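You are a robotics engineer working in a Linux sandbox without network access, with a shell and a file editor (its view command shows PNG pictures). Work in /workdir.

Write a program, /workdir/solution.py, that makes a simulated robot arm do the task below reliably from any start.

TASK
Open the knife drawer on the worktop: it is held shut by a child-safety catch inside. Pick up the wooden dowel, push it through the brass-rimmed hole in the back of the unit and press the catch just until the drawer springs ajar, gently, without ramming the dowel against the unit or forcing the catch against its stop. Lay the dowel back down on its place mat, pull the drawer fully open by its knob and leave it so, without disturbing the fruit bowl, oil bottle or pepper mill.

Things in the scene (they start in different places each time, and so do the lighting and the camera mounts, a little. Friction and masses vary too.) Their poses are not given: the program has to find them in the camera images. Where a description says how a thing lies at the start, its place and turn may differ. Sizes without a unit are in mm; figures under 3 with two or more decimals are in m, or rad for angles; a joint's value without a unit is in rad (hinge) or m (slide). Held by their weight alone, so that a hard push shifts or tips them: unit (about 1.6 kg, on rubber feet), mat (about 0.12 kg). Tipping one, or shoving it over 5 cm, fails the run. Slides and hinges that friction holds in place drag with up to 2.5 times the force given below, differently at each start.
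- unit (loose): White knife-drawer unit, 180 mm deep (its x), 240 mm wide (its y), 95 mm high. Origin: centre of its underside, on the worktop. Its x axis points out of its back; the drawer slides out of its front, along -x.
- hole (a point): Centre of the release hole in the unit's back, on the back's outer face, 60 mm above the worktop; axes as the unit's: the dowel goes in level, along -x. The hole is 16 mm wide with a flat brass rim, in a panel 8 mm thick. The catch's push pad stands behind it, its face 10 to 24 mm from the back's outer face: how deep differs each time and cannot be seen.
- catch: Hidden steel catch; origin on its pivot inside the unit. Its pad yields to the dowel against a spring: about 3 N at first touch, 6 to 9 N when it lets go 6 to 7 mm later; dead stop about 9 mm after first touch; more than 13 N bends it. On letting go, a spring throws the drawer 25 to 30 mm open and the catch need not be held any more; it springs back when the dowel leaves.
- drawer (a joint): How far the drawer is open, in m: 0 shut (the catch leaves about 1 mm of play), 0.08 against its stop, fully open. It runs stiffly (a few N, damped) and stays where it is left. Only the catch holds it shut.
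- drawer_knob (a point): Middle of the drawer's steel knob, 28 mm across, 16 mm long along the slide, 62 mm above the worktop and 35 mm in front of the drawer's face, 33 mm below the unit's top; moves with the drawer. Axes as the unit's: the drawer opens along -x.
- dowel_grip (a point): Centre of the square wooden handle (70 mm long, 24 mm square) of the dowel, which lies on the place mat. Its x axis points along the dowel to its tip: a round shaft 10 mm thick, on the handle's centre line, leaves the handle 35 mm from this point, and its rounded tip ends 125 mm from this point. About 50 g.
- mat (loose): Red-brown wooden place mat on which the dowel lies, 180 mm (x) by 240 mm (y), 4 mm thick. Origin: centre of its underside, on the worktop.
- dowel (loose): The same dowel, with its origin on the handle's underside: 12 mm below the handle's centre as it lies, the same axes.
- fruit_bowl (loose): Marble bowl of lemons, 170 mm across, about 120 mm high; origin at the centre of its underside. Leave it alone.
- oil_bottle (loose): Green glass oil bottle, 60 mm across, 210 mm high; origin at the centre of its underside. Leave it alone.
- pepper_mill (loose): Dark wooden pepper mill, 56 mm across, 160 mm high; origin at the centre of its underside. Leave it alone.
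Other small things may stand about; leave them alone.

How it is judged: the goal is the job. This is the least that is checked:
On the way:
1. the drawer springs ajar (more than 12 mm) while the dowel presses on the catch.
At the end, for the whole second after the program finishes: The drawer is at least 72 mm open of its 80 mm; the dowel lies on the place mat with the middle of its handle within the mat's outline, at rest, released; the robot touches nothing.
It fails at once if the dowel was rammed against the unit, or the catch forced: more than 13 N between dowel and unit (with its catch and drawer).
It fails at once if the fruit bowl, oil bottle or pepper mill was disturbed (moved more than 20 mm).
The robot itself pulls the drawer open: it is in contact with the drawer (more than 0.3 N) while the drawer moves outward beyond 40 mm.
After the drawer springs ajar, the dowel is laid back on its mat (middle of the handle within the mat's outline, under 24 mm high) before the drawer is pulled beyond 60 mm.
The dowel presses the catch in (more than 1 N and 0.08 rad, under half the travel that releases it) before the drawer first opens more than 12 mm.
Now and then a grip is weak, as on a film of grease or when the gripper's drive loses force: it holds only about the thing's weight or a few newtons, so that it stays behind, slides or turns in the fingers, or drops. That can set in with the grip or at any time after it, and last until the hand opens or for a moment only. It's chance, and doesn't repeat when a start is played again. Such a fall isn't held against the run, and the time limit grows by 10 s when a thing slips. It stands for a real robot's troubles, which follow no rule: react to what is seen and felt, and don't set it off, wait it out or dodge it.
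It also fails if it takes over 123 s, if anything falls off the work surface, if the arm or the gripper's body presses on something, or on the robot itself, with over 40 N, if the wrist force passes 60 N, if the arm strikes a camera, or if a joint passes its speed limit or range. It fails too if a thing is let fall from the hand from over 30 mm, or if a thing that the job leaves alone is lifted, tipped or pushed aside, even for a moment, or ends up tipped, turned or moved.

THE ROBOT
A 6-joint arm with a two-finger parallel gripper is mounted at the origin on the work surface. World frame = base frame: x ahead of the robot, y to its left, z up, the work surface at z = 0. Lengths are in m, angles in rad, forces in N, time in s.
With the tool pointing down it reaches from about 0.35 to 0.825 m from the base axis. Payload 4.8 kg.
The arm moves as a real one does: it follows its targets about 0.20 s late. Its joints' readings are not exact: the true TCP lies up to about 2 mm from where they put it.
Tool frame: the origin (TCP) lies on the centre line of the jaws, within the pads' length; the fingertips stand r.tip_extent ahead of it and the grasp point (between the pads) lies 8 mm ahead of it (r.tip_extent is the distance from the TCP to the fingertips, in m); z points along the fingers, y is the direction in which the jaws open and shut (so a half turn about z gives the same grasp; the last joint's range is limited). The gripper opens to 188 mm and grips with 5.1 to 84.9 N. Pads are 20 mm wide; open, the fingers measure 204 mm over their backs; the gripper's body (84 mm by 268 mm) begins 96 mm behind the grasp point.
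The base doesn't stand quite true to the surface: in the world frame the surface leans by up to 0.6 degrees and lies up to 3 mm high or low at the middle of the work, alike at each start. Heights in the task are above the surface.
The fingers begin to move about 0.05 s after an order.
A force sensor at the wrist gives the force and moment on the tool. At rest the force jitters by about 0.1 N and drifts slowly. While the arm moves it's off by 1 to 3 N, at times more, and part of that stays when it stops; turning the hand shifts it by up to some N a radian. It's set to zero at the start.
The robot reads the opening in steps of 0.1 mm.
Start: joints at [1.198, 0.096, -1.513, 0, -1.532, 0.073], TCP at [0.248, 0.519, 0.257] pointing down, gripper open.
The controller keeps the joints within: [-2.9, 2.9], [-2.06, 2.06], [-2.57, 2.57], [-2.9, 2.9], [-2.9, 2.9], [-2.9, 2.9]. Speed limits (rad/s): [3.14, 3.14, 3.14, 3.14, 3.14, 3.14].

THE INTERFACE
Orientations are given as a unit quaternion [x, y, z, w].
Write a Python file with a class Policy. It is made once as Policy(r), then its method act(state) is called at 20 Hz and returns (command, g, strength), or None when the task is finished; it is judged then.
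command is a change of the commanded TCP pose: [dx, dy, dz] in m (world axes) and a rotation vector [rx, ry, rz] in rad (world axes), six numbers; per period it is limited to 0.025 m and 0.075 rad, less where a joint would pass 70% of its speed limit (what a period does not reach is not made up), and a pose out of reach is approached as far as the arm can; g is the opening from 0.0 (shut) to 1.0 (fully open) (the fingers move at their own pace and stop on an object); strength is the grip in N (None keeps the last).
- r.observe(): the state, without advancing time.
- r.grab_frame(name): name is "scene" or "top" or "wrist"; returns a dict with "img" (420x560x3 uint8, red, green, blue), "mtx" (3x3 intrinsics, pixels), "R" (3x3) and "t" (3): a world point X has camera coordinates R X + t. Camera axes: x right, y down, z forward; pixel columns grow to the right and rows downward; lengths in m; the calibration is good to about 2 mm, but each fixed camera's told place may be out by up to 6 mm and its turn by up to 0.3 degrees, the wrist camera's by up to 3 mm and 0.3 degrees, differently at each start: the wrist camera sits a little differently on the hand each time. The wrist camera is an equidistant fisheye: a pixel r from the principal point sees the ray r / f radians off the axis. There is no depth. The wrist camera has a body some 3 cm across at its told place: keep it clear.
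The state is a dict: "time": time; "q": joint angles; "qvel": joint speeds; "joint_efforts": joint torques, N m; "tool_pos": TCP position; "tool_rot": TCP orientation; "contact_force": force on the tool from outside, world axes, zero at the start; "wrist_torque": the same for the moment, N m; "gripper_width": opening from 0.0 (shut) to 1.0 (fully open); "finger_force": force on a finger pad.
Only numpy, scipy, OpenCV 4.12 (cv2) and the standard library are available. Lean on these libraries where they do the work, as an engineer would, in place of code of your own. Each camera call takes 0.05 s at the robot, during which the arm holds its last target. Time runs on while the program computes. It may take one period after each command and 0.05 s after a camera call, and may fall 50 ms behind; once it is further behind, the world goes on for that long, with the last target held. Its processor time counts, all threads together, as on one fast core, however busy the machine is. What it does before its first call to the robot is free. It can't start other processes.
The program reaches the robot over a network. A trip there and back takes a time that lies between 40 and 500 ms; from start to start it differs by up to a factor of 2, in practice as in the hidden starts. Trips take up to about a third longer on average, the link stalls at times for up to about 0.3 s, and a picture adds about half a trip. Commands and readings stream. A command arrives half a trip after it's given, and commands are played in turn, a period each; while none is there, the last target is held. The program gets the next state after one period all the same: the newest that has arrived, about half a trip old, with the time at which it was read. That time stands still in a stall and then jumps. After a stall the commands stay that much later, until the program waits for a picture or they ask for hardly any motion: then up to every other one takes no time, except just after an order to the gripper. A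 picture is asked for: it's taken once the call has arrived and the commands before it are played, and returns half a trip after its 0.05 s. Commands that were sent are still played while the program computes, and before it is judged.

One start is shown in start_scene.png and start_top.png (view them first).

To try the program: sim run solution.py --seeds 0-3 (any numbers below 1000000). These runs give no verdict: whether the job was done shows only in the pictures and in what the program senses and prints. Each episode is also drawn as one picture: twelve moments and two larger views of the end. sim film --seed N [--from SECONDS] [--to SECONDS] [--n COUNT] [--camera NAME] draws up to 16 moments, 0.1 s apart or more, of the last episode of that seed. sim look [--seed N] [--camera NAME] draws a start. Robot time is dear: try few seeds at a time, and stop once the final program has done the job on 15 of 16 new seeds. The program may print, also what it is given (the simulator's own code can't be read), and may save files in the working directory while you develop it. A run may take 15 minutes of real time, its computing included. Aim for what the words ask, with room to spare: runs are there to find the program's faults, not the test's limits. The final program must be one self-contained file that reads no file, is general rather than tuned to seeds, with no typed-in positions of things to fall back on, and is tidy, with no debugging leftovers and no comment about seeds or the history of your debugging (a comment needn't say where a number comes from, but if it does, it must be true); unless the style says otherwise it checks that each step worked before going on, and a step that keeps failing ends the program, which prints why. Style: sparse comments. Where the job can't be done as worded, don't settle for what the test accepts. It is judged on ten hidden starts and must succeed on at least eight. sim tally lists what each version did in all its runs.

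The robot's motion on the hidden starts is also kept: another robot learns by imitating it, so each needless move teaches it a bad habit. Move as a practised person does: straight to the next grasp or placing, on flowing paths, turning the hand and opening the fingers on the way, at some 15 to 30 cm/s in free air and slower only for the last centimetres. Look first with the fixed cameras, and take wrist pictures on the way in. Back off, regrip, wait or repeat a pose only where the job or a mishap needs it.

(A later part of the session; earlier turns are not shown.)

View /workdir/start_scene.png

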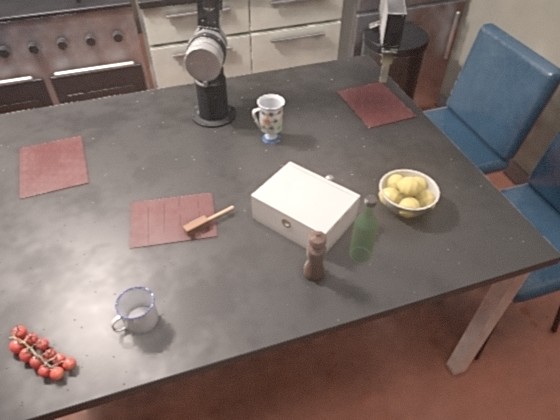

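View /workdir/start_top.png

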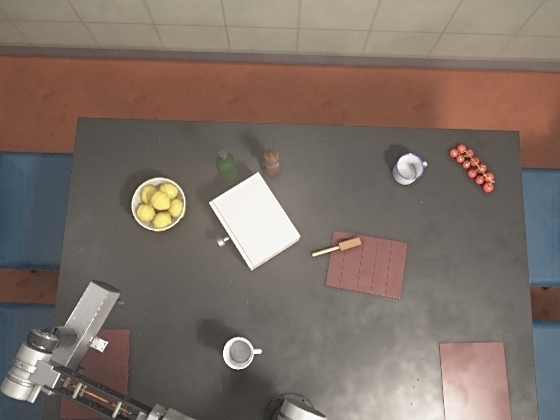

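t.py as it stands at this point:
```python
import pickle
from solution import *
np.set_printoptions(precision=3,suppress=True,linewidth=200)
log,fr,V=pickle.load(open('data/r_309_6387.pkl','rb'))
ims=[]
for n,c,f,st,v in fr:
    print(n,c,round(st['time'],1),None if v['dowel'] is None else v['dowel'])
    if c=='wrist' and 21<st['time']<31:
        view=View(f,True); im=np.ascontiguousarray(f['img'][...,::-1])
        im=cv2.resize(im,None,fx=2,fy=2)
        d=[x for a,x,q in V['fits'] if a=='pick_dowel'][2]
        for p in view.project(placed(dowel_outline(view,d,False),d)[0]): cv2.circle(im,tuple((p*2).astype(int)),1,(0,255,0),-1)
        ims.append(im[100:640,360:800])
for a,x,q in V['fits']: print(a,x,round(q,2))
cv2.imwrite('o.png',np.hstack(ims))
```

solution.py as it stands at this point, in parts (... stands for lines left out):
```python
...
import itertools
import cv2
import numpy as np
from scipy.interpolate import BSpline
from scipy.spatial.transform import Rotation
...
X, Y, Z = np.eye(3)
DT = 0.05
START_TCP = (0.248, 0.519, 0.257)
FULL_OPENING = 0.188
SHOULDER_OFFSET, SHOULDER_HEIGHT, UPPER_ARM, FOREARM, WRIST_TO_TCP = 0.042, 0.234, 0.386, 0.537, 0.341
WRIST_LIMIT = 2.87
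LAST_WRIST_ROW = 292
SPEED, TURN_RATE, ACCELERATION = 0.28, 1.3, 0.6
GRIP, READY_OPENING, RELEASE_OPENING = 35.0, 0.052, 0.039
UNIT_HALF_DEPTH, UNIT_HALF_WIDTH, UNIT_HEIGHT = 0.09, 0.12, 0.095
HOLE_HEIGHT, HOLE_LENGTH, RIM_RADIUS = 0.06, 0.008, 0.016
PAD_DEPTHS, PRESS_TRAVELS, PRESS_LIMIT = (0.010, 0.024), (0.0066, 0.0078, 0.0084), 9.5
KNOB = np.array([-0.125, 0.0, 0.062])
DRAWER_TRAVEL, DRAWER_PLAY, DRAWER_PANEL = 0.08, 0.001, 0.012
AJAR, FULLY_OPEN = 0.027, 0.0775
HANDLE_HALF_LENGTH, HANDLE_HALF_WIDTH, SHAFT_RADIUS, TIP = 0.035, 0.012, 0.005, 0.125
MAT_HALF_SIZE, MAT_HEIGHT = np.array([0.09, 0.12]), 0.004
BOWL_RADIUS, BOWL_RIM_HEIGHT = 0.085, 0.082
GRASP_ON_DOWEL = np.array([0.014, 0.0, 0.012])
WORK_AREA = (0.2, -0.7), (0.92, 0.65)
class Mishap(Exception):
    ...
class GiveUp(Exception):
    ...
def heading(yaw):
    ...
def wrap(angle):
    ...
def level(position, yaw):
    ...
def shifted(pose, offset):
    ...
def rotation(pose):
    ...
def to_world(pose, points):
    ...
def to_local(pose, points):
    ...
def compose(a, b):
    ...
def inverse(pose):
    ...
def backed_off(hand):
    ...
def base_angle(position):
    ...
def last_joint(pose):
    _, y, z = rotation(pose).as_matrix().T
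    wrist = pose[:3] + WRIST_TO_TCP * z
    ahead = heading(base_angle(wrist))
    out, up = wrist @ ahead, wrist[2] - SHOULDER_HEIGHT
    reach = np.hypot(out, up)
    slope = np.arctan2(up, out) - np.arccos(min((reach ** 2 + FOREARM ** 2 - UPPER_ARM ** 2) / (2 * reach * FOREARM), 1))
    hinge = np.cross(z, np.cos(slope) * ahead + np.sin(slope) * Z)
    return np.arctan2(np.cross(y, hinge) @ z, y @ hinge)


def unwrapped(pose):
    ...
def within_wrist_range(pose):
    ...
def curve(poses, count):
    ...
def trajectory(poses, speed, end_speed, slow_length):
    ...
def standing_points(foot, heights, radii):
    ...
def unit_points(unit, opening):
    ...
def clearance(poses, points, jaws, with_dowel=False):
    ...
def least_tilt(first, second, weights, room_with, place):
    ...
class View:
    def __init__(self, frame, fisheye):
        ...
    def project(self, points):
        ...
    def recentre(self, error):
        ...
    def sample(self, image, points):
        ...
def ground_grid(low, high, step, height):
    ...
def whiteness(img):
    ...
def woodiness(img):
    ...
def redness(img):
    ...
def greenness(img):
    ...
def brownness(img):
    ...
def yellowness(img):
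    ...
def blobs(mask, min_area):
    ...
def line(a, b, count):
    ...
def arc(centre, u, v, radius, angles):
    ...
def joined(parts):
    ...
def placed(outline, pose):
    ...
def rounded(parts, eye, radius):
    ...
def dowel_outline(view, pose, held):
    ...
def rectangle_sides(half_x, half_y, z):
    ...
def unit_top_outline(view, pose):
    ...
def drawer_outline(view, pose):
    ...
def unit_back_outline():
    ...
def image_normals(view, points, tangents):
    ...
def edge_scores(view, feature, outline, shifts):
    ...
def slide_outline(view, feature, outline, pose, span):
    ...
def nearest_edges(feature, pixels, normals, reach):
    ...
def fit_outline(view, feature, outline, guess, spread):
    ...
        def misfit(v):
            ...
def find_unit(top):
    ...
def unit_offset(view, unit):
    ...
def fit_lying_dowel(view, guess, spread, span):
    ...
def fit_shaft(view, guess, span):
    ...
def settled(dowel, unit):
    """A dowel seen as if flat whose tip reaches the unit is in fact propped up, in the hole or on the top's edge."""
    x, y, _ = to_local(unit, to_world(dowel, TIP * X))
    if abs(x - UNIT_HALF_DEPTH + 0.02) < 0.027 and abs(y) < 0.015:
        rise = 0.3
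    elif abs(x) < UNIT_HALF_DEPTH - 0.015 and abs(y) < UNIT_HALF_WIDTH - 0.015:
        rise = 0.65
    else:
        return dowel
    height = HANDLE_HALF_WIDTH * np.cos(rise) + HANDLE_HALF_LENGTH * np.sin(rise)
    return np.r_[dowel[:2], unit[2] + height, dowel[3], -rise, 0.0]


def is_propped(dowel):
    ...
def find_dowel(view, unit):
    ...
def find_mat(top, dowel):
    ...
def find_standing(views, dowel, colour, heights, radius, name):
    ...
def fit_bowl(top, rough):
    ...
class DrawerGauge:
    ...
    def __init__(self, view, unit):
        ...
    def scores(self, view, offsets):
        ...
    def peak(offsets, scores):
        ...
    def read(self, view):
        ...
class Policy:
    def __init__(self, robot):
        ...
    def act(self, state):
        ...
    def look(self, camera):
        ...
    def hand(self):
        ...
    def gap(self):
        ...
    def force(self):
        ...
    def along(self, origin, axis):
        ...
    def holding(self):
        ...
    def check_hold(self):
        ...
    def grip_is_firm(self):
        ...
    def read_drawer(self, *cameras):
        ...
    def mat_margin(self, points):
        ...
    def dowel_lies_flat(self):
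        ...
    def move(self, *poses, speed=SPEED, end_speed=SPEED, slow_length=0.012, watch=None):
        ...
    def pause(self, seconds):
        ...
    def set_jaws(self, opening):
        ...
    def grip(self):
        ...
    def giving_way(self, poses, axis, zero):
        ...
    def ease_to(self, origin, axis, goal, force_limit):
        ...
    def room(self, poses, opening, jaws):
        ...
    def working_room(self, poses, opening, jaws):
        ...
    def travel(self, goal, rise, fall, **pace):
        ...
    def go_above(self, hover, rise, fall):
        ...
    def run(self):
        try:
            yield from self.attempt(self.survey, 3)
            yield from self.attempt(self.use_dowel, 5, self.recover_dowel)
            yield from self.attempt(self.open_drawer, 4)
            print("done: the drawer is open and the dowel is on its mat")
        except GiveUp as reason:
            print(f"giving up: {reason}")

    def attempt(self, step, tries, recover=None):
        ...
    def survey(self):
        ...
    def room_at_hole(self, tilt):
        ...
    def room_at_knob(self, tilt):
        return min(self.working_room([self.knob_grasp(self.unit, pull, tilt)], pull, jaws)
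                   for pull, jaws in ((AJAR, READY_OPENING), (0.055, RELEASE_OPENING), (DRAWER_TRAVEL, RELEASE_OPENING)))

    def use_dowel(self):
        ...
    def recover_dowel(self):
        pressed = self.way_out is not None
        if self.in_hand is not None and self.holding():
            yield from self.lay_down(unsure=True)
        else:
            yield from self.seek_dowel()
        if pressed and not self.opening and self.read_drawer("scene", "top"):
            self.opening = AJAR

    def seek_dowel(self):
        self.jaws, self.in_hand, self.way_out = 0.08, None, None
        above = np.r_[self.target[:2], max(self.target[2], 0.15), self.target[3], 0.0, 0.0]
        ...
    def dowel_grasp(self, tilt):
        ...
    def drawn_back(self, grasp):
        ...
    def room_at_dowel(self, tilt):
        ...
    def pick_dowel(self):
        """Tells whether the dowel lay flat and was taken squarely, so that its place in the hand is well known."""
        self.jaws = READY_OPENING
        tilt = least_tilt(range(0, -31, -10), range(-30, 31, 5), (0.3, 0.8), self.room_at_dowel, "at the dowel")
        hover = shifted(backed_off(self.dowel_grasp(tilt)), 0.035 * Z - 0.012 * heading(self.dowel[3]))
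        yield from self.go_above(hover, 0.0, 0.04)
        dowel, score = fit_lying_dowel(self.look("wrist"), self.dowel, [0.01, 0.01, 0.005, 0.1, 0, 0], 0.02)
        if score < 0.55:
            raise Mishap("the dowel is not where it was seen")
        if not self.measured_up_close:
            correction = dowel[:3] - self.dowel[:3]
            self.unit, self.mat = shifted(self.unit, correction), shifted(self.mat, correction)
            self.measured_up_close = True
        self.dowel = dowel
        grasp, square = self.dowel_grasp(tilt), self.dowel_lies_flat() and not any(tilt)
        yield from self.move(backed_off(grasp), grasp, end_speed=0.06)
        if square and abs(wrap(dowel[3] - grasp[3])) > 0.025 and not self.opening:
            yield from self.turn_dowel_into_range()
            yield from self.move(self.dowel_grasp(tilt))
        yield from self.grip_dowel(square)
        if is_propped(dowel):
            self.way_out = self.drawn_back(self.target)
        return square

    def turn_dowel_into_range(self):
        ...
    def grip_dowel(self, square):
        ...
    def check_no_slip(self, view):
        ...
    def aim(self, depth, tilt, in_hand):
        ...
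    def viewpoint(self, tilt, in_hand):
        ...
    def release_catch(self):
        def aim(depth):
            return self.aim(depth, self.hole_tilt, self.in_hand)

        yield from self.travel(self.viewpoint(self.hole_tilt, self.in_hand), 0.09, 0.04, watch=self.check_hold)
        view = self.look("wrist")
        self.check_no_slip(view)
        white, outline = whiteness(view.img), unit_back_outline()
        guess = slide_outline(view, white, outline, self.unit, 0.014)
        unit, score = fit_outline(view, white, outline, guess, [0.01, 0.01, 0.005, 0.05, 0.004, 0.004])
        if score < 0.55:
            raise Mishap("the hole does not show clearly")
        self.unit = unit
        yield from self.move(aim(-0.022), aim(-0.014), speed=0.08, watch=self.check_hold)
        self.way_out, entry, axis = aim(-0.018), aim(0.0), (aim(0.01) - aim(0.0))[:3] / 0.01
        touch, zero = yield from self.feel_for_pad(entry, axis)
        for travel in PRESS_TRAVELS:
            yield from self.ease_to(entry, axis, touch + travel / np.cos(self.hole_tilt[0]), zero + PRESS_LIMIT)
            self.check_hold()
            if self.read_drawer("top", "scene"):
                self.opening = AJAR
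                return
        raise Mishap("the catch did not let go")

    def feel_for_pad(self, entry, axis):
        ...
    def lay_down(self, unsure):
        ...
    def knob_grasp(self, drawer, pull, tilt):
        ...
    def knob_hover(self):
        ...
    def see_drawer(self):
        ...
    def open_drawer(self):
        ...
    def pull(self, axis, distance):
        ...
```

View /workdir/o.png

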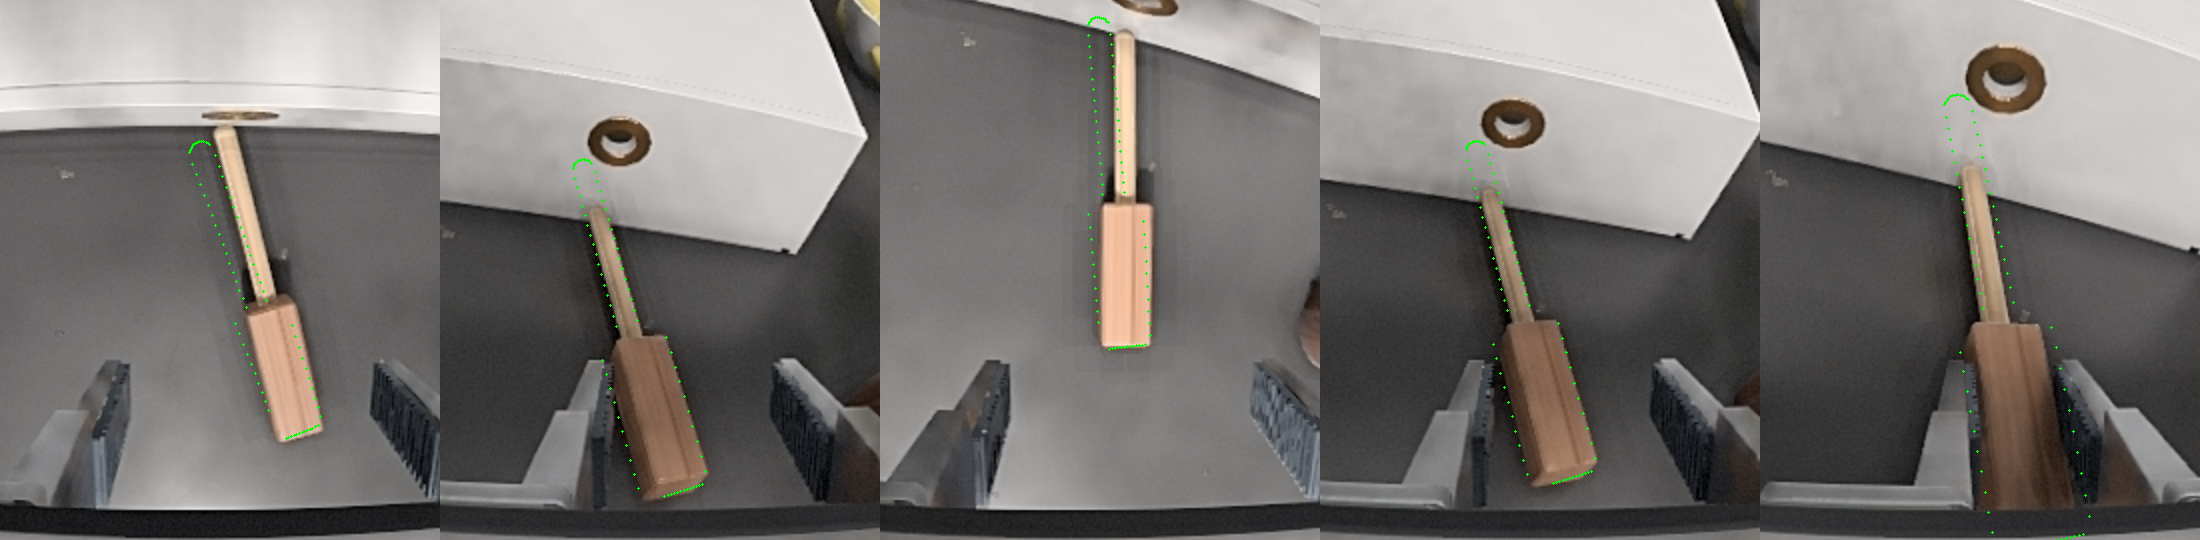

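```bash
cd /workdir && cat > t.py <<'E'
import pickle
from solution import *
np.set_printoptions(precision=4,suppress=True,linewidth=200)
for n in ('309_6387','862_6520'):
    log,fr,V=pickle.load(open(f'data/r_{n}.pkl','rb'))
    for a,x,q in V['fits']:
        if a=='find_dowel': print(n,to_local(V['unit'],to_world(x,TIP*X)),q)
log,fr,V=pickle.load(open('data/r_647_6419.pkl','rb'))
ims=[]
for n,c,f,st,v in fr:
    if c=='wrist' and n in('grip','release_catch') and st['time']<40:
        print(n,st['time'],st['gripper_width']*188,st['finger_force'])
        ims.append(cv2.resize(np.ascontiguousarray(f['img'][130:300,240:320,::-1]),None,fx=4,fy=4,interpolation=cv2.INTER_CUBIC))
for w,p,j,st in log:
    if 25<st['time']<28: print(round(st['time'],2),round(st['gripper_width']*188,1),round(st['finger_force'],1),np.round(st['contact_force'],1),end=' | ')
cv2.imwrite('o.png',np.hstack(ims))
E
python3 t.py
```

View /workdir/o.png

```text
309_6387 [ 0.3418 -0.4106  0.0141] 0.9615384615384616
309_6387 [ 0.0903 -0.0031  0.0128] 0.9615384615384616
309_6387 [ 0.0904 -0.0029  0.0128] 1.0
862_6520 [ 0.3219 -0.1986  0.0138] 0.7564102564102564
862_6520 [0.0813 0.0031 0.0129] 0.9358974358974359
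862_6520 [0.1217 0.0053 0.0128] 1.0
grip 6.9917 23.840710034013608 34.99078810214996
release_catch 9.2 23.840710034013608 34.989972710609436
grip 25.5083 23.840710034013608 34.99660313129425
release_catch 27.7667 23.733801020408166 34.99989151954651
grip 33.9083 23.840710034013608 34.99500811100006
release_catch 36.15 23.840710034013608 34.99414622783661
25.02 52.0 0.0 [ 0.5  0.5 -0.5] | 25.06 52.0 0.0 [ 0.4  0.2 -0.3] | 25.09 52.0 0.0 [ 0.4  0.  -0.2] | 25.57 23.8 35.0 [0.  0.2 0.5] | 25.62 23.8 35.0 [-0.1  0.1  0.4] | 25.68 23.8 35.0 [-0.   0.1  0.7] | 25.73 23.8 35.0 [0.2 0.2 1.6] | 25.77 23.8 35.0 [0.2 0.1 1.9] | 25.82 23.8 35.0 [0.1 0.  1.7] | 25.86 23.8 35.0 [0.1 0.1 1.6] | 25.92 23.9 5.3 [ 0.  -0.2  0.5] | 25.97 23.9 3.7 [ 0.3 -0.  -0.2] | 26.02 23.9 3.5 [ 1.3 -1.3  0.2] | 26.07 23.9 3.5 [ 0.4 -0.2 -2.2] | 26.12 23.9 3.5 [ 0.7 -0.1 -2.5] | 26.18 23.7 35.0 [-2.3  1.8 -0.7] | 26.22 23.7 35.0 [-0.9  0.  -0.8] | 26.26 23.7 35.0 [-0.6  0.1 -1.4] | 26.32 23.7 35.0 [-0.1  0.7 -1.5] | 26.36 23.7 35.0 [ 0.2 -0.6 -1.1] | 26.41 23.7 35.0 [-1.7 -1.6  0.5] | 26.48 23.7 35.0 [-0.  -1.4  0. ] | 26.52 23.7 35.0 [-0.3 -1.4  1.2] | 26.57 23.7 35.0 [-0.7 -1.2 -0.2] | 26.62 23.7 35.0 [ 0.1 -0.1  0.7] | 26.67 23.7 35.0 [ 0.9 -0.8  2.2] | 26.72 23.7 35.0 [-1.1 -0.7  0.7] | 26.77 23.7 35.0 [-1.   0.3 -0.4] | 26.82 23.7 35.0 [-0.1 -0.8 -1. ] | 26.87 23.7 35.0 [-0.1 -1.  -2.3] | 26.92 23.7 35.0 [ 0.8 -1.5 -0.9] | 26.96 23.7 35.0 [-0.4 -0.1 -0.6] | 27.02 23.7 35.0 [ 0.4  0.2 -0.3] | 27.05 23.7 35.0 [ 0.8  0.4 -0.1] | 27.12 23.7 35.0 [-0.8  1.  -1.8] | 27.16 23.7 35.0 [-0.5  1.  -0.7] | 27.19 23.7 35.0 [-0.7  0.5 -0.8] | 27.27 23.7 35.0 [-0.2  0.3 -0.6] | 27.32 23.7 35.0 [-0.4  0.1  0.1] | 27.37 23.7 35.0 [-0.4  0.4  0.6] | 27.82 23.7 35.0 [ 0.2  0.1 -1.3] | 27.87 23.7 35.0 [ 0.1 -0.2 -1.1] | 27.92 23.7 35.0 [ 0.1 -0.3 -0.8] | 27.97 23.7 35.0 [ 0.2 -0.1 -0.9] |
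```

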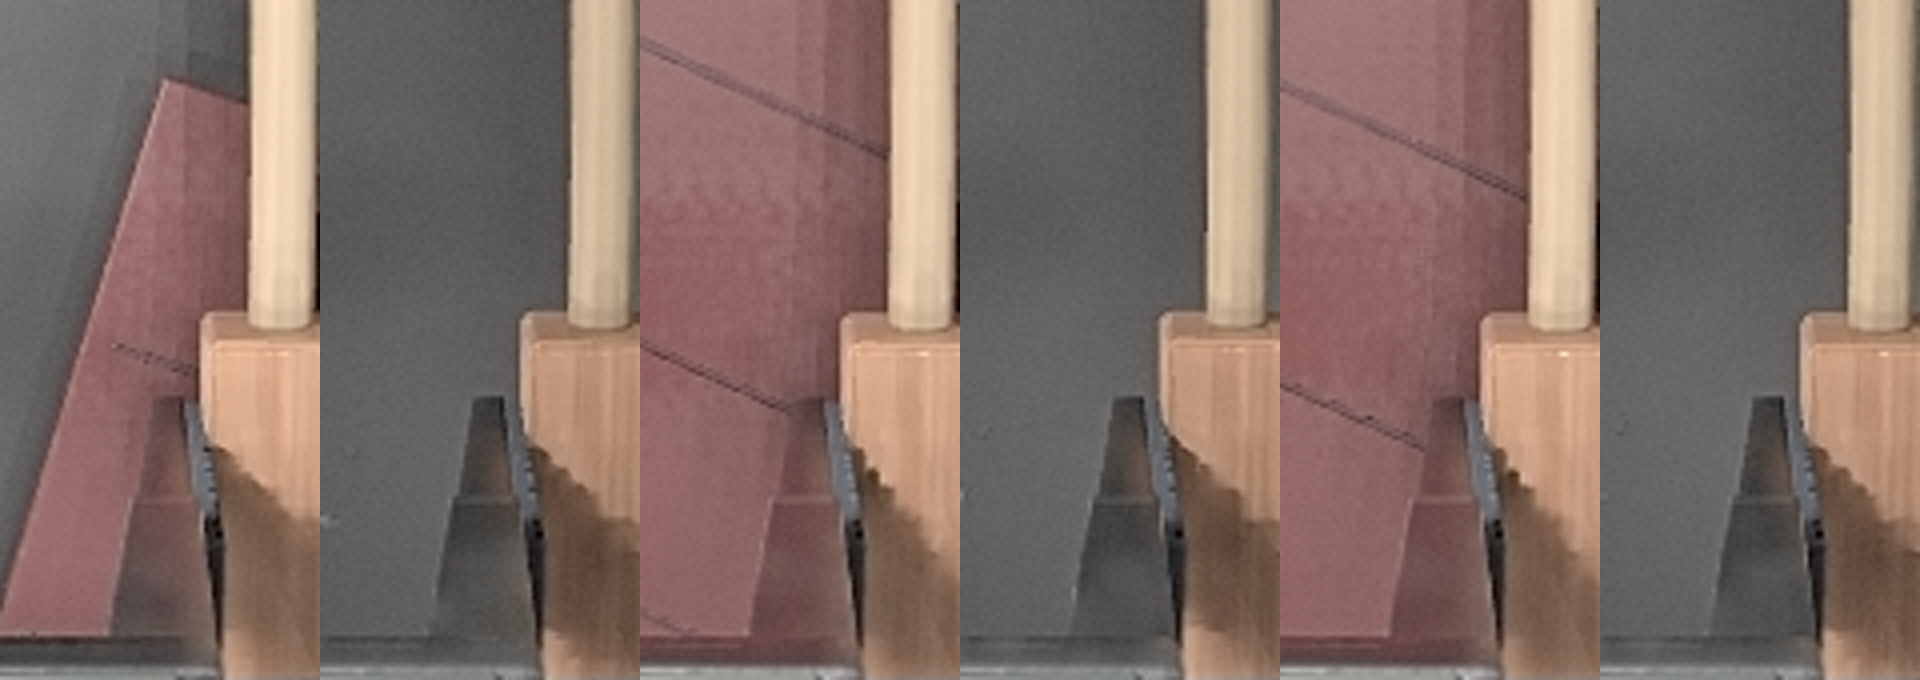

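```bash
cd /workdir && python3 - <<'E'
s=open('solution.py').read()
def rep(a,b):
    global s
    assert s.count(a)==1,(s.count(a),a)
    s=s.replace(a,b)
rep("if abs(x - UNIT_HALF_DEPTH + 0.02) < 0.027 and abs(y) < 0.015:","if 0.004 < UNIT_HALF_DEPTH - x < 0.045 and abs(y) < 0.015:")
rep("least_tilt(range(0, -31, -10), range(-30, 31, 5), (0.3, 0.8), self.room_at_dowel","least_tilt((0, -10), range(-30, 31, 5), (1.0, 1.0), self.room_at_dowel")
rep('''                self.opening = AJAR
                return
        raise Mishap("the catch did not let go")''','''                self.opening = AJAR
                return
            if not self.grip_is_firm():
                raise Mishap("the grip has gone weak")
        raise Mishap("the catch did not let go")''')
open('solution.py','w').write(s)
E
mk(){ (cat solution.py devtail.py; echo "FAULT=$2"; cat fault.py) > f_$1.py; }; mk hole "('release_catch/ease_to',1,'drop')"; sim run f_hole.py --seeds 34,31;  awk 'length>120{print FILENAME": "FNR": "length}' solution.py
```

```text
seed 34: ran (57.32 s, 0.23 s of it while the program computed)
  peaks (forces smoothed over 0.04 s; joint_speed as a share of its limit): {'wrist_N': 8.81, 'joint_speed': 0.39}
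  printed:
      tilt behind the hole [ 0. -5.] 1.29
      tip [-0.13  0.13  0.01] in hand [-13.9   0.3 -12.2  -2.7]
      gauge None
      gauge None
    21.3 s, use_dowel: the grip has gone weak
      gauge None
      gauge None
      tilt at the dowel [  0. -20.] 0.9
      tip [-0.04  0.11  0.01] in hand [-13.3   0.2 -12.8   4.6]
      gauge 0.026000000000000013
    done: the drawer is open and the dowel is on its mat
    LOG 309_6387
       for_pad [ 1.5  0.9 -2.3] | ease_to [ 5.7 -1.6  1.4] | ay_down [-6.6  8.6  3.3] | ing_way [ 3.9 -1.   9. ] | touch 15.3 press 7.0 | open 80.8 | q6 2.87 | room 15
    find_unit:1.00 find_dowe:0.96 find_mat:0.99 unit_offs:0.61 survey:1.00 pick_dowe:1.00 grip_dowe:1.00 check_no_:1.00 release_c:0.97 find_dowe:0.96 pick_dowe:1.00 grip_dowe:1.00 lay_down:1.00 pick_dowe:1.00 grip_dowe:1.00 check_no_:1.00 release_c:1.00 lay_down:1.00 see_drawe:0.92 see_drawe:0.86
seed 31: ran (53.02 s, 0.24 s of it while the program computed)
  peaks (forces smoothed over 0.04 s; joint_speed as a share of its limit): {'wrist_N': 8.94, 'joint_speed': 0.4}
  printed:
      tilt at the knob [-10. -10.] 1.12
      tip [-0.3   0.24  0.  ] in hand [-13.9  -2.9 -13.1 -14.5]
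      gauge None
      gauge None
    19.1 s, use_dowel: the grip has gone weak
      gauge None
      gauge None
      tip [-0.08 -0.02 -0.  ] in hand [-13.5  -2.7 -12.8 -16.1]
      gauge 0.025250000000000012
    done: the drawer is open and the dowel is on its mat
    LOG 862_6520
       for_pad [ 1.5 -0.9 -1.3] | ease_to [ 5.8 -1.   1. ] | ay_down [ 6.  -2.9  8.9] | ing_way [ 5.3 -4.2  5.9] | touch 16.0 press 6.9 | open 80.4 | q6 2.83 | room 17
    find_unit:1.00 find_dowe:0.76 find_mat:1.00 unit_offs:0.75 survey:0.96 pick_dowe:1.00 grip_dowe:1.00 check_no_:1.00 release_c:0.99 find_dowe:0.94 pick_dowe:0.95 grip_dowe:0.89 lay_down:1.00 pick_dowe:1.00 grip_dowe:1.00 check_no_:1.00 release_c:0.99 lay_down:1.00 see_drawe:0.85 see_drawe:0.78
seed 31 drawn, picture: /workdir/pics/film_57_31.png
seed 34 drawn, picture: /workdir/pics/film_57_34.png
2 run
solution.py: 99: 121
solution.py: 752: 121
```

```bash
cd /workdir && python3 - <<'E'
s=open('solution.py').read()
def rep(a,b):
    global s
    assert s.count(a)==1,(s.count(a),a)
    s=s.replace(a,b)
rep('''    slope = np.arctan2(up, out) - np.arccos(min((reach ** 2 + FOREARM ** 2 - UPPER_ARM ** 2) / (2 * reach * FOREARM), 1))
''','''    cosine = (reach ** 2 + FOREARM ** 2 - UPPER_ARM ** 2) / (2 * reach * FOREARM)
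    slope = np.arctan2(up, out) - np.arccos(min(cosine, 1))
''')
rep('''        return min(self.working_room([self.knob_grasp(self.unit, pull, tilt)], pull, jaws)
                   for pull, jaws in ((AJAR, READY_OPENING), (0.055, RELEASE_OPENING), (DRAWER_TRAVEL, RELEASE_OPENING)))
''','''        stages = (AJAR, READY_OPENING), (0.055, RELEASE_OPENING), (DRAWER_TRAVEL, RELEASE_OPENING)
        return min(self.working_room([self.knob_grasp(self.unit, pull, tilt)], pull, jaws) for pull, jaws in stages)
''')
rep('''print("done: the drawer is open and the dowel is on its mat")''','''print(f"done: the dowel is on its mat and the drawer is {1000 * self.opening:.0f} mm open")''')
open('solution.py','w').write(s)
import ast,re
t=ast.parse(s)
names=set()
for n in ast.walk(t):
    if isinstance(n,(ast.FunctionDef,ast.ClassDef)): names.add(n.name)
    if isinstance(n,ast.Name) and isinstance(n.ctx,ast.Store): names.add(n.id)
    if isinstance(n,ast.Attribute) and isinstance(n.ctx,ast.Store): names.add(n.attr)
print([n for n in names if len(re.findall(r'\b'+n+r'\b',s))<2])
E
awk 'length>120' solution.py; sim run solution.py --seeds 300-303
```

```text
['act', 'Policy']
seed 300: ran (2.99 s, 0.58 s of it while the program computed)
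  peaks (forces smoothed over 0.04 s; joint_speed as a share of its limit): {'wrist_N': 0.05, 'joint_speed': 0.0}
  printed:
    giving up: there is no room for the hand behind the hole
seed 301: ran (32.36 s, 0.17 s of it while the program computed)
  peaks (forces smoothed over 0.04 s; joint_speed as a share of its limit): {'wrist_N': 8.92, 'joint_speed': 0.39}
  printed:
    done: the dowel is on its mat and the drawer is 80 mm open
seed 302: ran (31.77 s, 0.21 s of it while the program computed)
  peaks (forces smoothed over 0.04 s; joint_speed as a share of its limit): {'wrist_N': 9.09, 'joint_speed': 0.34}
  printed:
    done: the dowel is on its mat and the drawer is 81 mm open
seed 303: ran (32.12 s, 0.17 s of it while the program computed)
  peaks (forces smoothed over 0.04 s; joint_speed as a share of its limit): {'wrist_N': 8.99, 'joint_speed': 0.37}
  printed:
    done: the dowel is on its mat and the drawer is 79 mm open
seed 301 drawn, picture: /workdir/pics/film_61_301.png
seed 302 drawn, picture: /workdir/pics/film_61_302.png
seed 303 drawn, picture: /workdir/pics/film_61_303.png
4 run
```

```bash
cd /workdir && ls -t pics | head; sim look --seed 300 --camera top; sim look --seed 300 --camera scene; ls *.py data | head -120
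```

```text
film_61_303.png
film_61_302.png
film_61_301.png
film_57_34.png
film_57_31.png
part_1_34.png
film_55_35.png
film_54_34.png
film_53_34.png
film_52_31.png
picture: /workdir/pics/look_128.png
picture: /workdir/pics/look_129.png
dev.py
devtail.py
ex1.py
ex1_body.py
f_back.py
f_carry.py
f_ease.py
f_hole.py
f_knob.py
f_weak.py
fault.py
fit.py
grab.py
k.py
keep_v14.py
mot.py
per.py
show.py
solution.py
t.py
v.py
v2.py

data:
ex1_608.pkl
ex1_609.pkl
lay.npy
r_142_6393.pkl
r_224_6194.pkl
r_277_6264.pkl
r_278_6439.pkl
r_309_6387.pkl
r_335_6211.pkl
r_340_6339.pkl
r_342_6349.pkl
r_414_6375.pkl
r_428_6219.pkl
r_457_6405.pkl
r_465_6178.pkl
r_465_6255.pkl
r_505_6521.pkl
r_509_6536.pkl
r_526_6287.pkl
r_531_6376.pkl
r_542_6343.pkl
r_596_6345.pkl
r_606_6095.pkl
r_624_6335.pkl
r_647_6419.pkl
r_683_6137.pkl
r_696_6481.pkl
r_73_6383.pkl
r_797_6318.pkl
r_862_6520.pkl
r_886_6389.pkl
s0.pkl
s1.pkl
s10.pkl
s11.pkl
s12.pkl
s13.pkl
s14.pkl
s15.pkl
s2.pkl
s3.pkl
s4.pkl
s5.pkl
s6.pkl
s7.pkl
s8.pkl
s9.pkl
```

View /workdir/pics/look_128.png

View /workdir/pics/look_129.png

```bash
cd /workdir && cat solution.py devtail.py > dev.py; sim run dev.py --seeds 300
```

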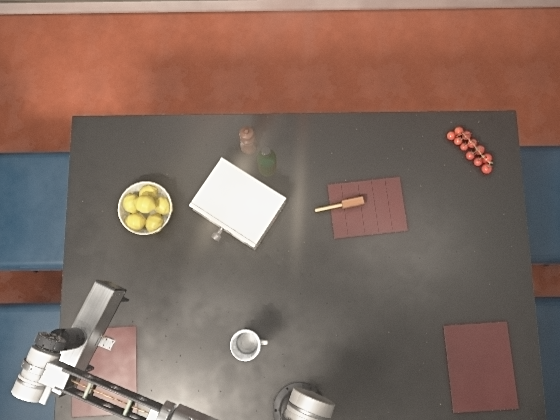

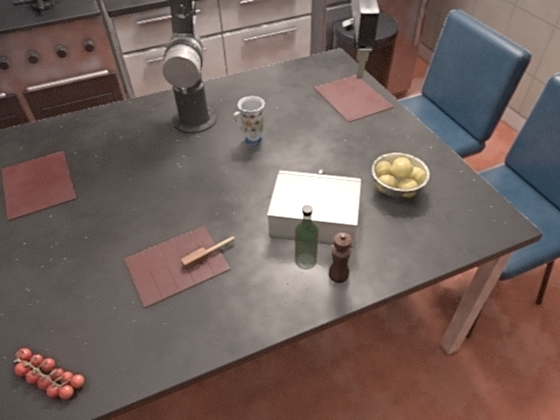

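```text
seed 300: ran (3.01 s, 0.6 s of it while the program computed)
  peaks (forces smoothed over 0.04 s; joint_speed as a share of its limit): {'wrist_N': 0.05, 'joint_speed': 0.0}
  printed:
    giving up: there is no room for the hand behind the hole
    LOG 739_6260
        | open 0.0 | q6 0.07 | room 238
    find_unit:1.00 find_dowe:1.00 find_mat:0.99 unit_offs:0.60 survey:1.00
1 run
```

```bash
cd /workdir && cat > t.py <<'E'
import pickle
from solution import *
np.set_printoptions(precision=3,suppress=True,linewidth=200)
log,fr,V=pickle.load(open('data/r_739_6260.pkl','rb'))
top,scene=[View(f[2],False) for f in fr[:2]]
u=V['unit']; scene.recentre(unit_offset(scene,u)); d=V['dowel']
b=find_standing((top,scene), d, greenness, (0.01, 0.05, 0.09, 0.13), 0.03, "oil bottle")
m=find_standing((top,scene), d, brownness, (0.01, 0.055, 0.1, 0.145), 0.028, "pepper mill")
print(u,'bottle',b,to_local(u,b),'mill',m,to_local(u,m))
L=np.load('data/lay.npy',allow_pickle=True); print(L.shape); print(L[:3])
E
python3 t.py
```

```text
[0.63  0.182 0.    5.698 0.    0.   ] bottle [0.757 0.091 0.   ] [ 0.156 -0.005  0.   ] mill [0.827 0.151 0.   ] [0.182 0.084 0.   ]
(120, 12)
[[  3.      0.465   0.031 -65.193  -0.144   0.331   0.057   0.348   0.506  -0.373   0.805   0.125]
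 [  4.      0.593   0.14  -37.335   0.101   0.184   0.194   0.054   0.513  -0.224   0.78    0.065]
 [  5.      0.647   0.2   -61.829   0.105   0.185   0.145   0.079   0.509  -0.271   0.785   0.11 ]]
```

```bash
cd /workdir && sim run solution.py --seeds 304-309
```

View /workdir/pics/film_61_303.png

```text
seed 304: ran (29.46 s, 0.2 s of it while the program computed)
  peaks (forces smoothed over 0.04 s; joint_speed as a share of its limit): {'wrist_N': 9.11, 'joint_speed': 0.33}
  printed:
    done: the dowel is on its mat and the drawer is 80 mm open
seed 305: ran (31.52 s, 0.15 s of it while the program computed)
  peaks (forces smoothed over 0.04 s; joint_speed as a share of its limit): {'wrist_N': 7.93, 'joint_speed': 0.31}
  printed:
    done: the dowel is on its mat and the drawer is 80 mm open
seed 306: ran (29.88 s, 0.15 s of it while the program computed)
  peaks (forces smoothed over 0.04 s; joint_speed as a share of its limit): {'wrist_N': 10.1, 'joint_speed': 0.36}
  printed:
    done: the dowel is on its mat and the drawer is 81 mm open
seed 307: ran (29.95 s, 0.15 s of it while the program computed)
  peaks (forces smoothed over 0.04 s; joint_speed as a share of its limit): {'wrist_N': 8.6, 'joint_speed': 0.32}
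  printed:
    done: the dowel is on its mat and the drawer is 79 mm open
seed 308: ran (35.28 s, 0.17 s of it while the program computed)
  peaks (forces smoothed over 0.04 s; joint_speed as a share of its limit): {'wrist_N': 7.72, 'joint_speed': 0.36}
  printed:
    done: the dowel is on its mat and the drawer is 81 mm open
seed 309: ran (32.68 s, 0.13 s of it while the program computed)
  peaks (forces smoothed over 0.04 s; joint_speed as a share of its limit): {'wrist_N': 8.34, 'joint_speed': 0.42}
  printed:
    done: the dowel is on its mat and the drawer is 80 mm open
seed 304 drawn, picture: /workdir/pics/film_68_304.png
seed 305 drawn, picture: /workdir/pics/film_68_305.png
seed 306 drawn, picture: /workdir/pics/film_68_306.png
seed 307 drawn, picture: /workdir/pics/film_68_307.png
seed 308 drawn, picture: /workdir/pics/film_68_308.png
seed 309 drawn, picture: /workdir/pics/film_68_309.png
6 run
```

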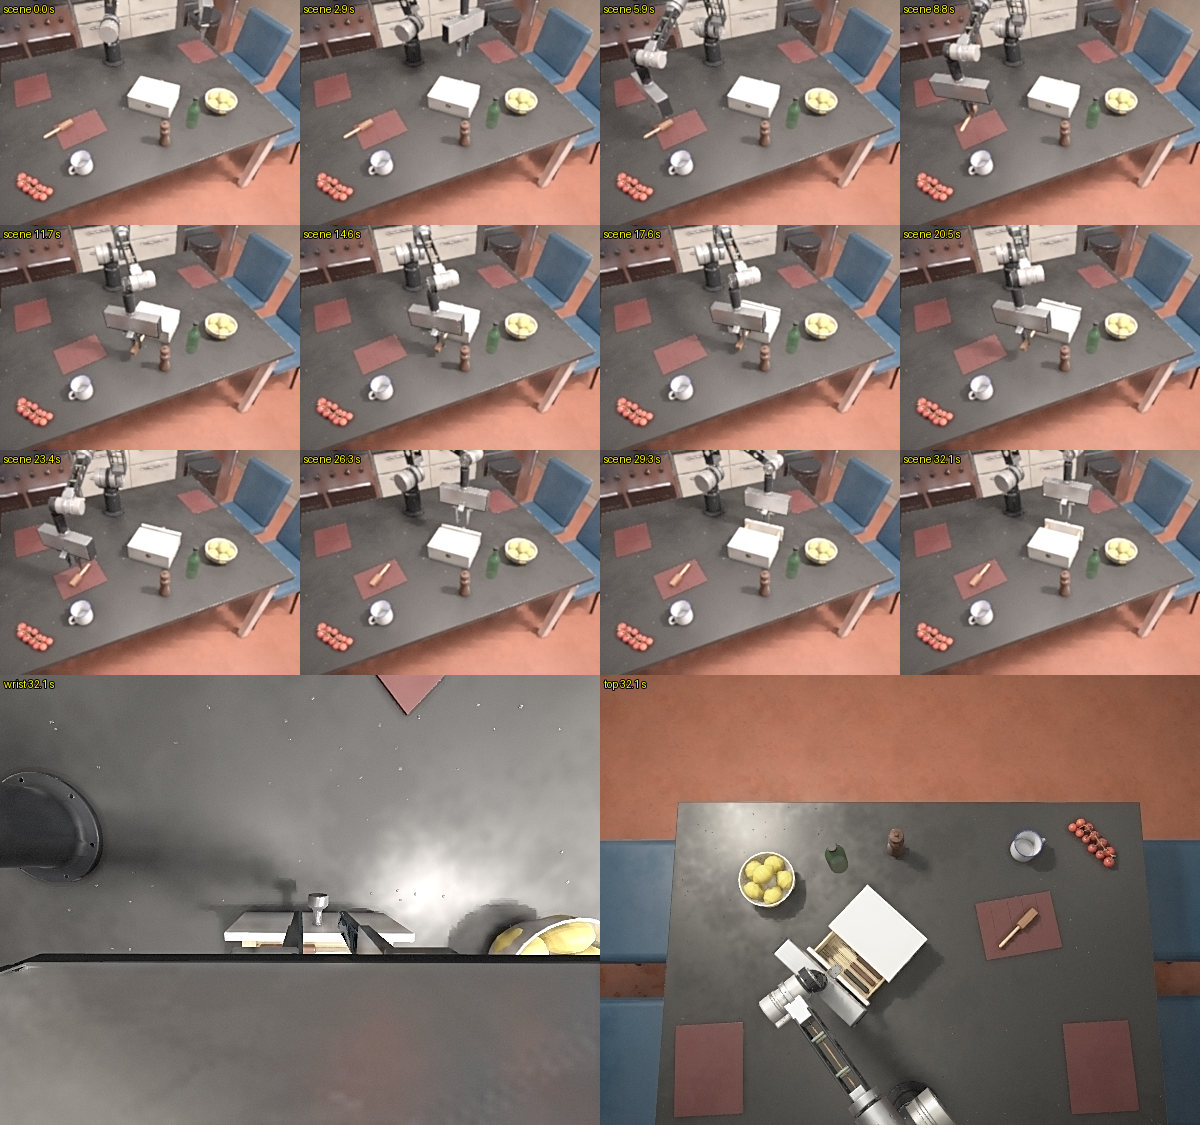

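```bash
cd /workdir && sim run solution.py --seeds 310-315; sim tally | tail -8
```

```text
seed 310: ran (36.08 s, 0.16 s of it while the program computed)
  peaks (forces smoothed over 0.04 s; joint_speed as a share of its limit): {'wrist_N': 9.0, 'joint_speed': 0.36}
  printed:
    done: the dowel is on its mat and the drawer is 81 mm open
seed 311: ran (31.92 s, 0.16 s of it while the program computed)
  peaks (forces smoothed over 0.04 s; joint_speed as a share of its limit): {'wrist_N': 8.08, 'joint_speed': 0.36}
  printed:
    done: the dowel is on its mat and the drawer is 81 mm open
seed 312: ran (32.49 s, 0.14 s of it while the program computed)
  peaks (forces smoothed over 0.04 s; joint_speed as a share of its limit): {'wrist_N': 9.57, 'joint_speed': 0.38}
  printed:
    done: the dowel is on its mat and the drawer is 80 mm open
seed 313: ran (31.5 s, 0.17 s of it while the program computed)
  peaks (forces smoothed over 0.04 s; joint_speed as a share of its limit): {'wrist_N': 8.65, 'joint_speed': 0.39}
  printed:
    done: the dowel is on its mat and the drawer is 81 mm open
seed 314: ran (31.28 s, 0.14 s of it while the program computed)
  peaks (forces smoothed over 0.04 s; joint_speed as a share of its limit): {'wrist_N': 7.61, 'joint_speed': 0.37}
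  printed:
    done: the dowel is on its mat and the drawer is 80 mm open
seed 315: ran (29.09 s, 0.21 s of it while the program computed)
  peaks (forces smoothed over 0.04 s; joint_speed as a share of its limit): {'wrist_N': 9.44, 'joint_speed': 0.41}
  printed:
    done: the dowel is on its mat and the drawer is 80 mm open
seed 310 drawn, picture: /workdir/pics/film_74_310.png
seed 311 drawn, picture: /workdir/pics/film_74_311.png
seed 312 drawn, picture: /workdir/pics/film_74_312.png
seed 313 drawn, picture: /workdir/pics/film_74_313.png
seed 314 drawn, picture: /workdir/pics/film_74_314.png
seed 315 drawn, picture: /workdir/pics/film_74_315.png
6 run
version 14, f_back.py: 1 runs, on seeds 33; peak wrist force 6 N, highest fall 62 mm, largest shift of a thing to be left alone 0 mm
version 15, f_hole.py: 1 runs, on seeds 31; peak wrist force 16 N, highest fall 19 mm, largest shift of a thing to be left alone 0 mm
version 16, f_ease.py: 1 runs, on seeds 34; peak wrist force 5 N, highest fall 18 mm, largest shift of a thing to be left alone 0 mm
version 17, f_hole.py: 1 runs, on seeds 34; peak wrist force 19 N, highest fall 20 mm, largest shift of a thing to be left alone 0 mm
version 18, f_weak.py: 1 runs, on seeds 35; peak wrist force 10 N, highest fall 0 mm, largest shift of a thing to be left alone 0 mm
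version 19, f_hole.py: 2 runs, on seeds 31,34; peak wrist force 9 N, highest fall 20 mm, largest shift of a thing to be left alone 0 mm
version 20, solution.py as it stands: 16 runs, on seeds 300-315; peak wrist force 10 N, highest fall 0 mm, largest shift of a thing to be left alone 0 mm
version 21, dev.py: 1 runs, on seeds 300; peak wrist force 0 N, highest fall 0 mm, largest shift of a thing to be left alone 0 mm
```

```bash
cd /workdir && python3 - <<'E'
import cv2,glob,numpy as np
ims=[]
for s in range(301,316):
    im=cv2.imread(glob.glob(f'pics/film_*_{s}.png')[0])[780:1080,680:1130].copy()
    cv2.putText(im,str(s),(5,22),0,0.7,(0,255,255),2); ims.append(im)
ims.append(np.zeros_like(ims[0]))
cv2.imwrite('o.png',np.vstack([np.hstack(ims[i:i+4]) for i in range(0,16,4)]))
E
grep -n -i "seed\|open(\|pickle\|debug" solution.py
```

View /workdir/o.png

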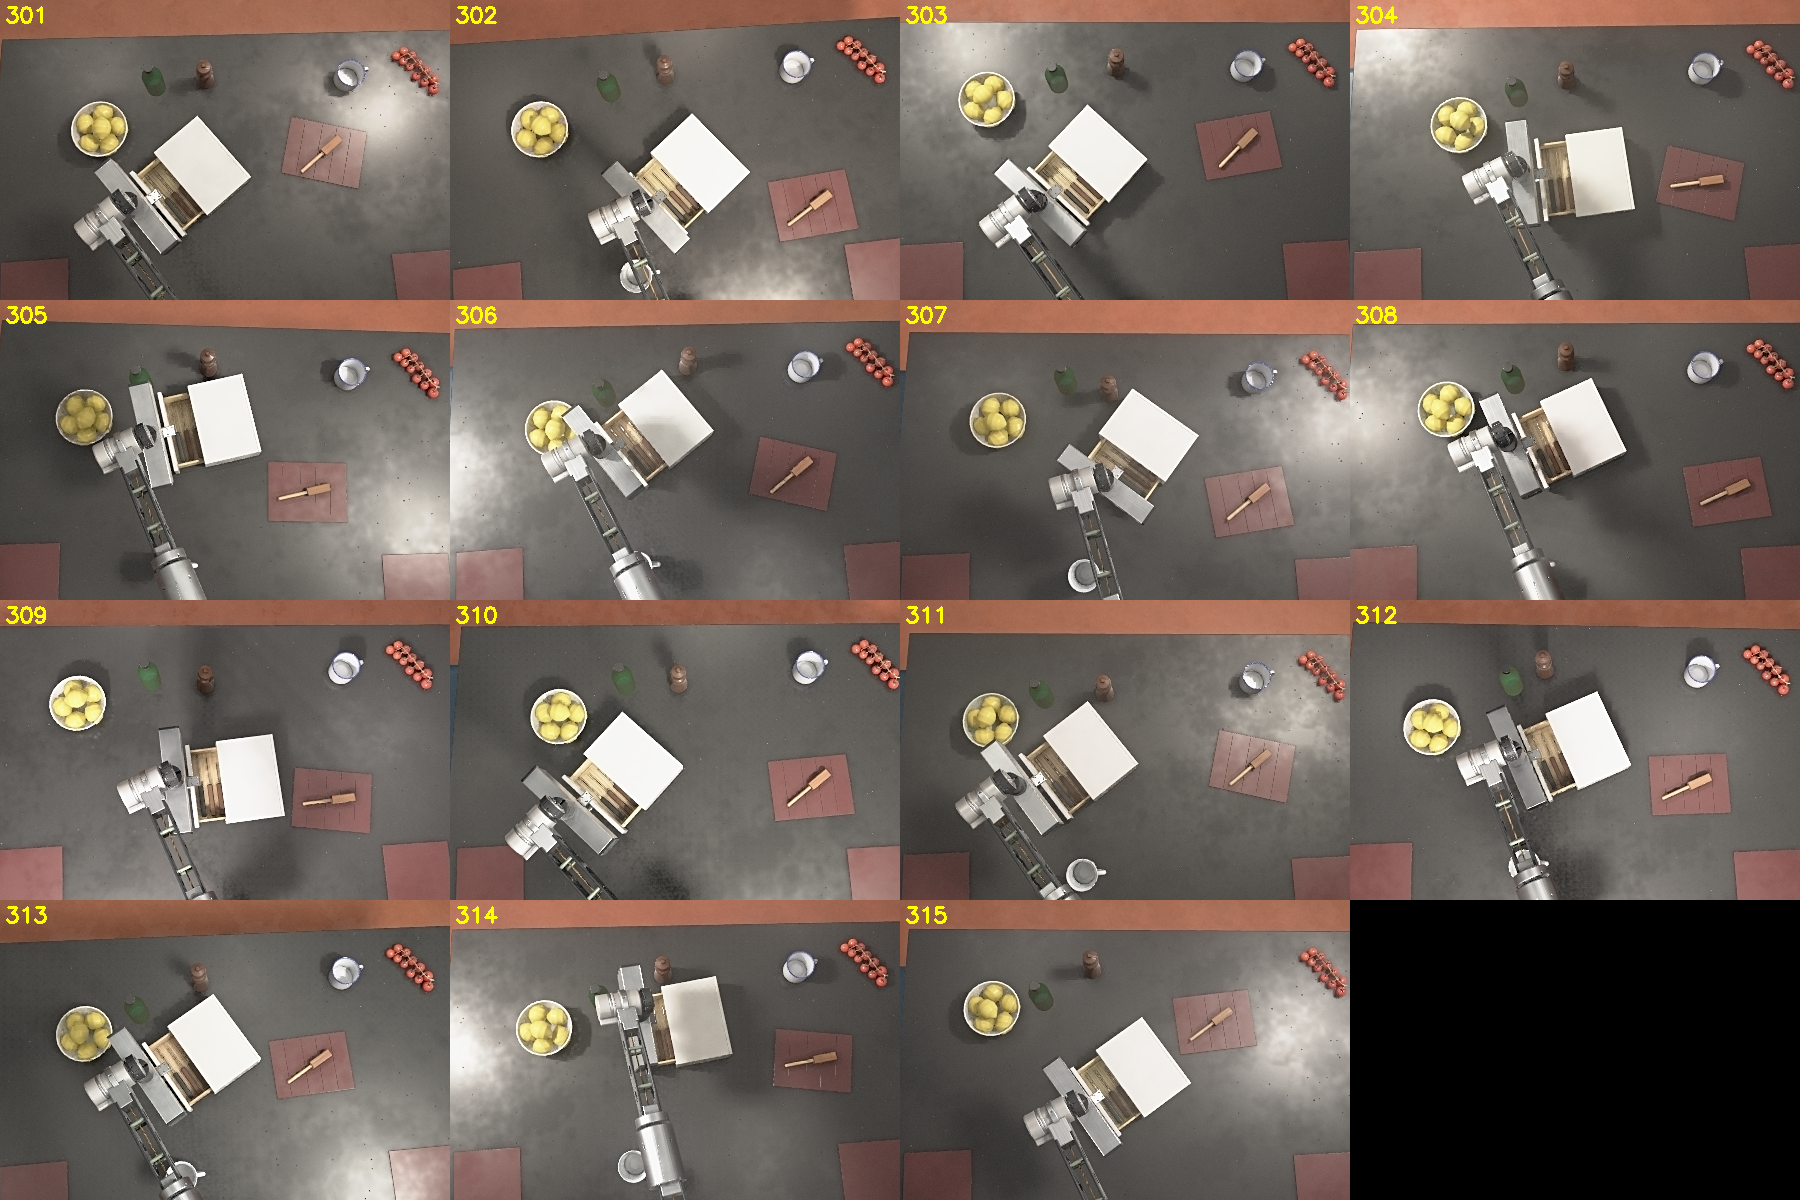

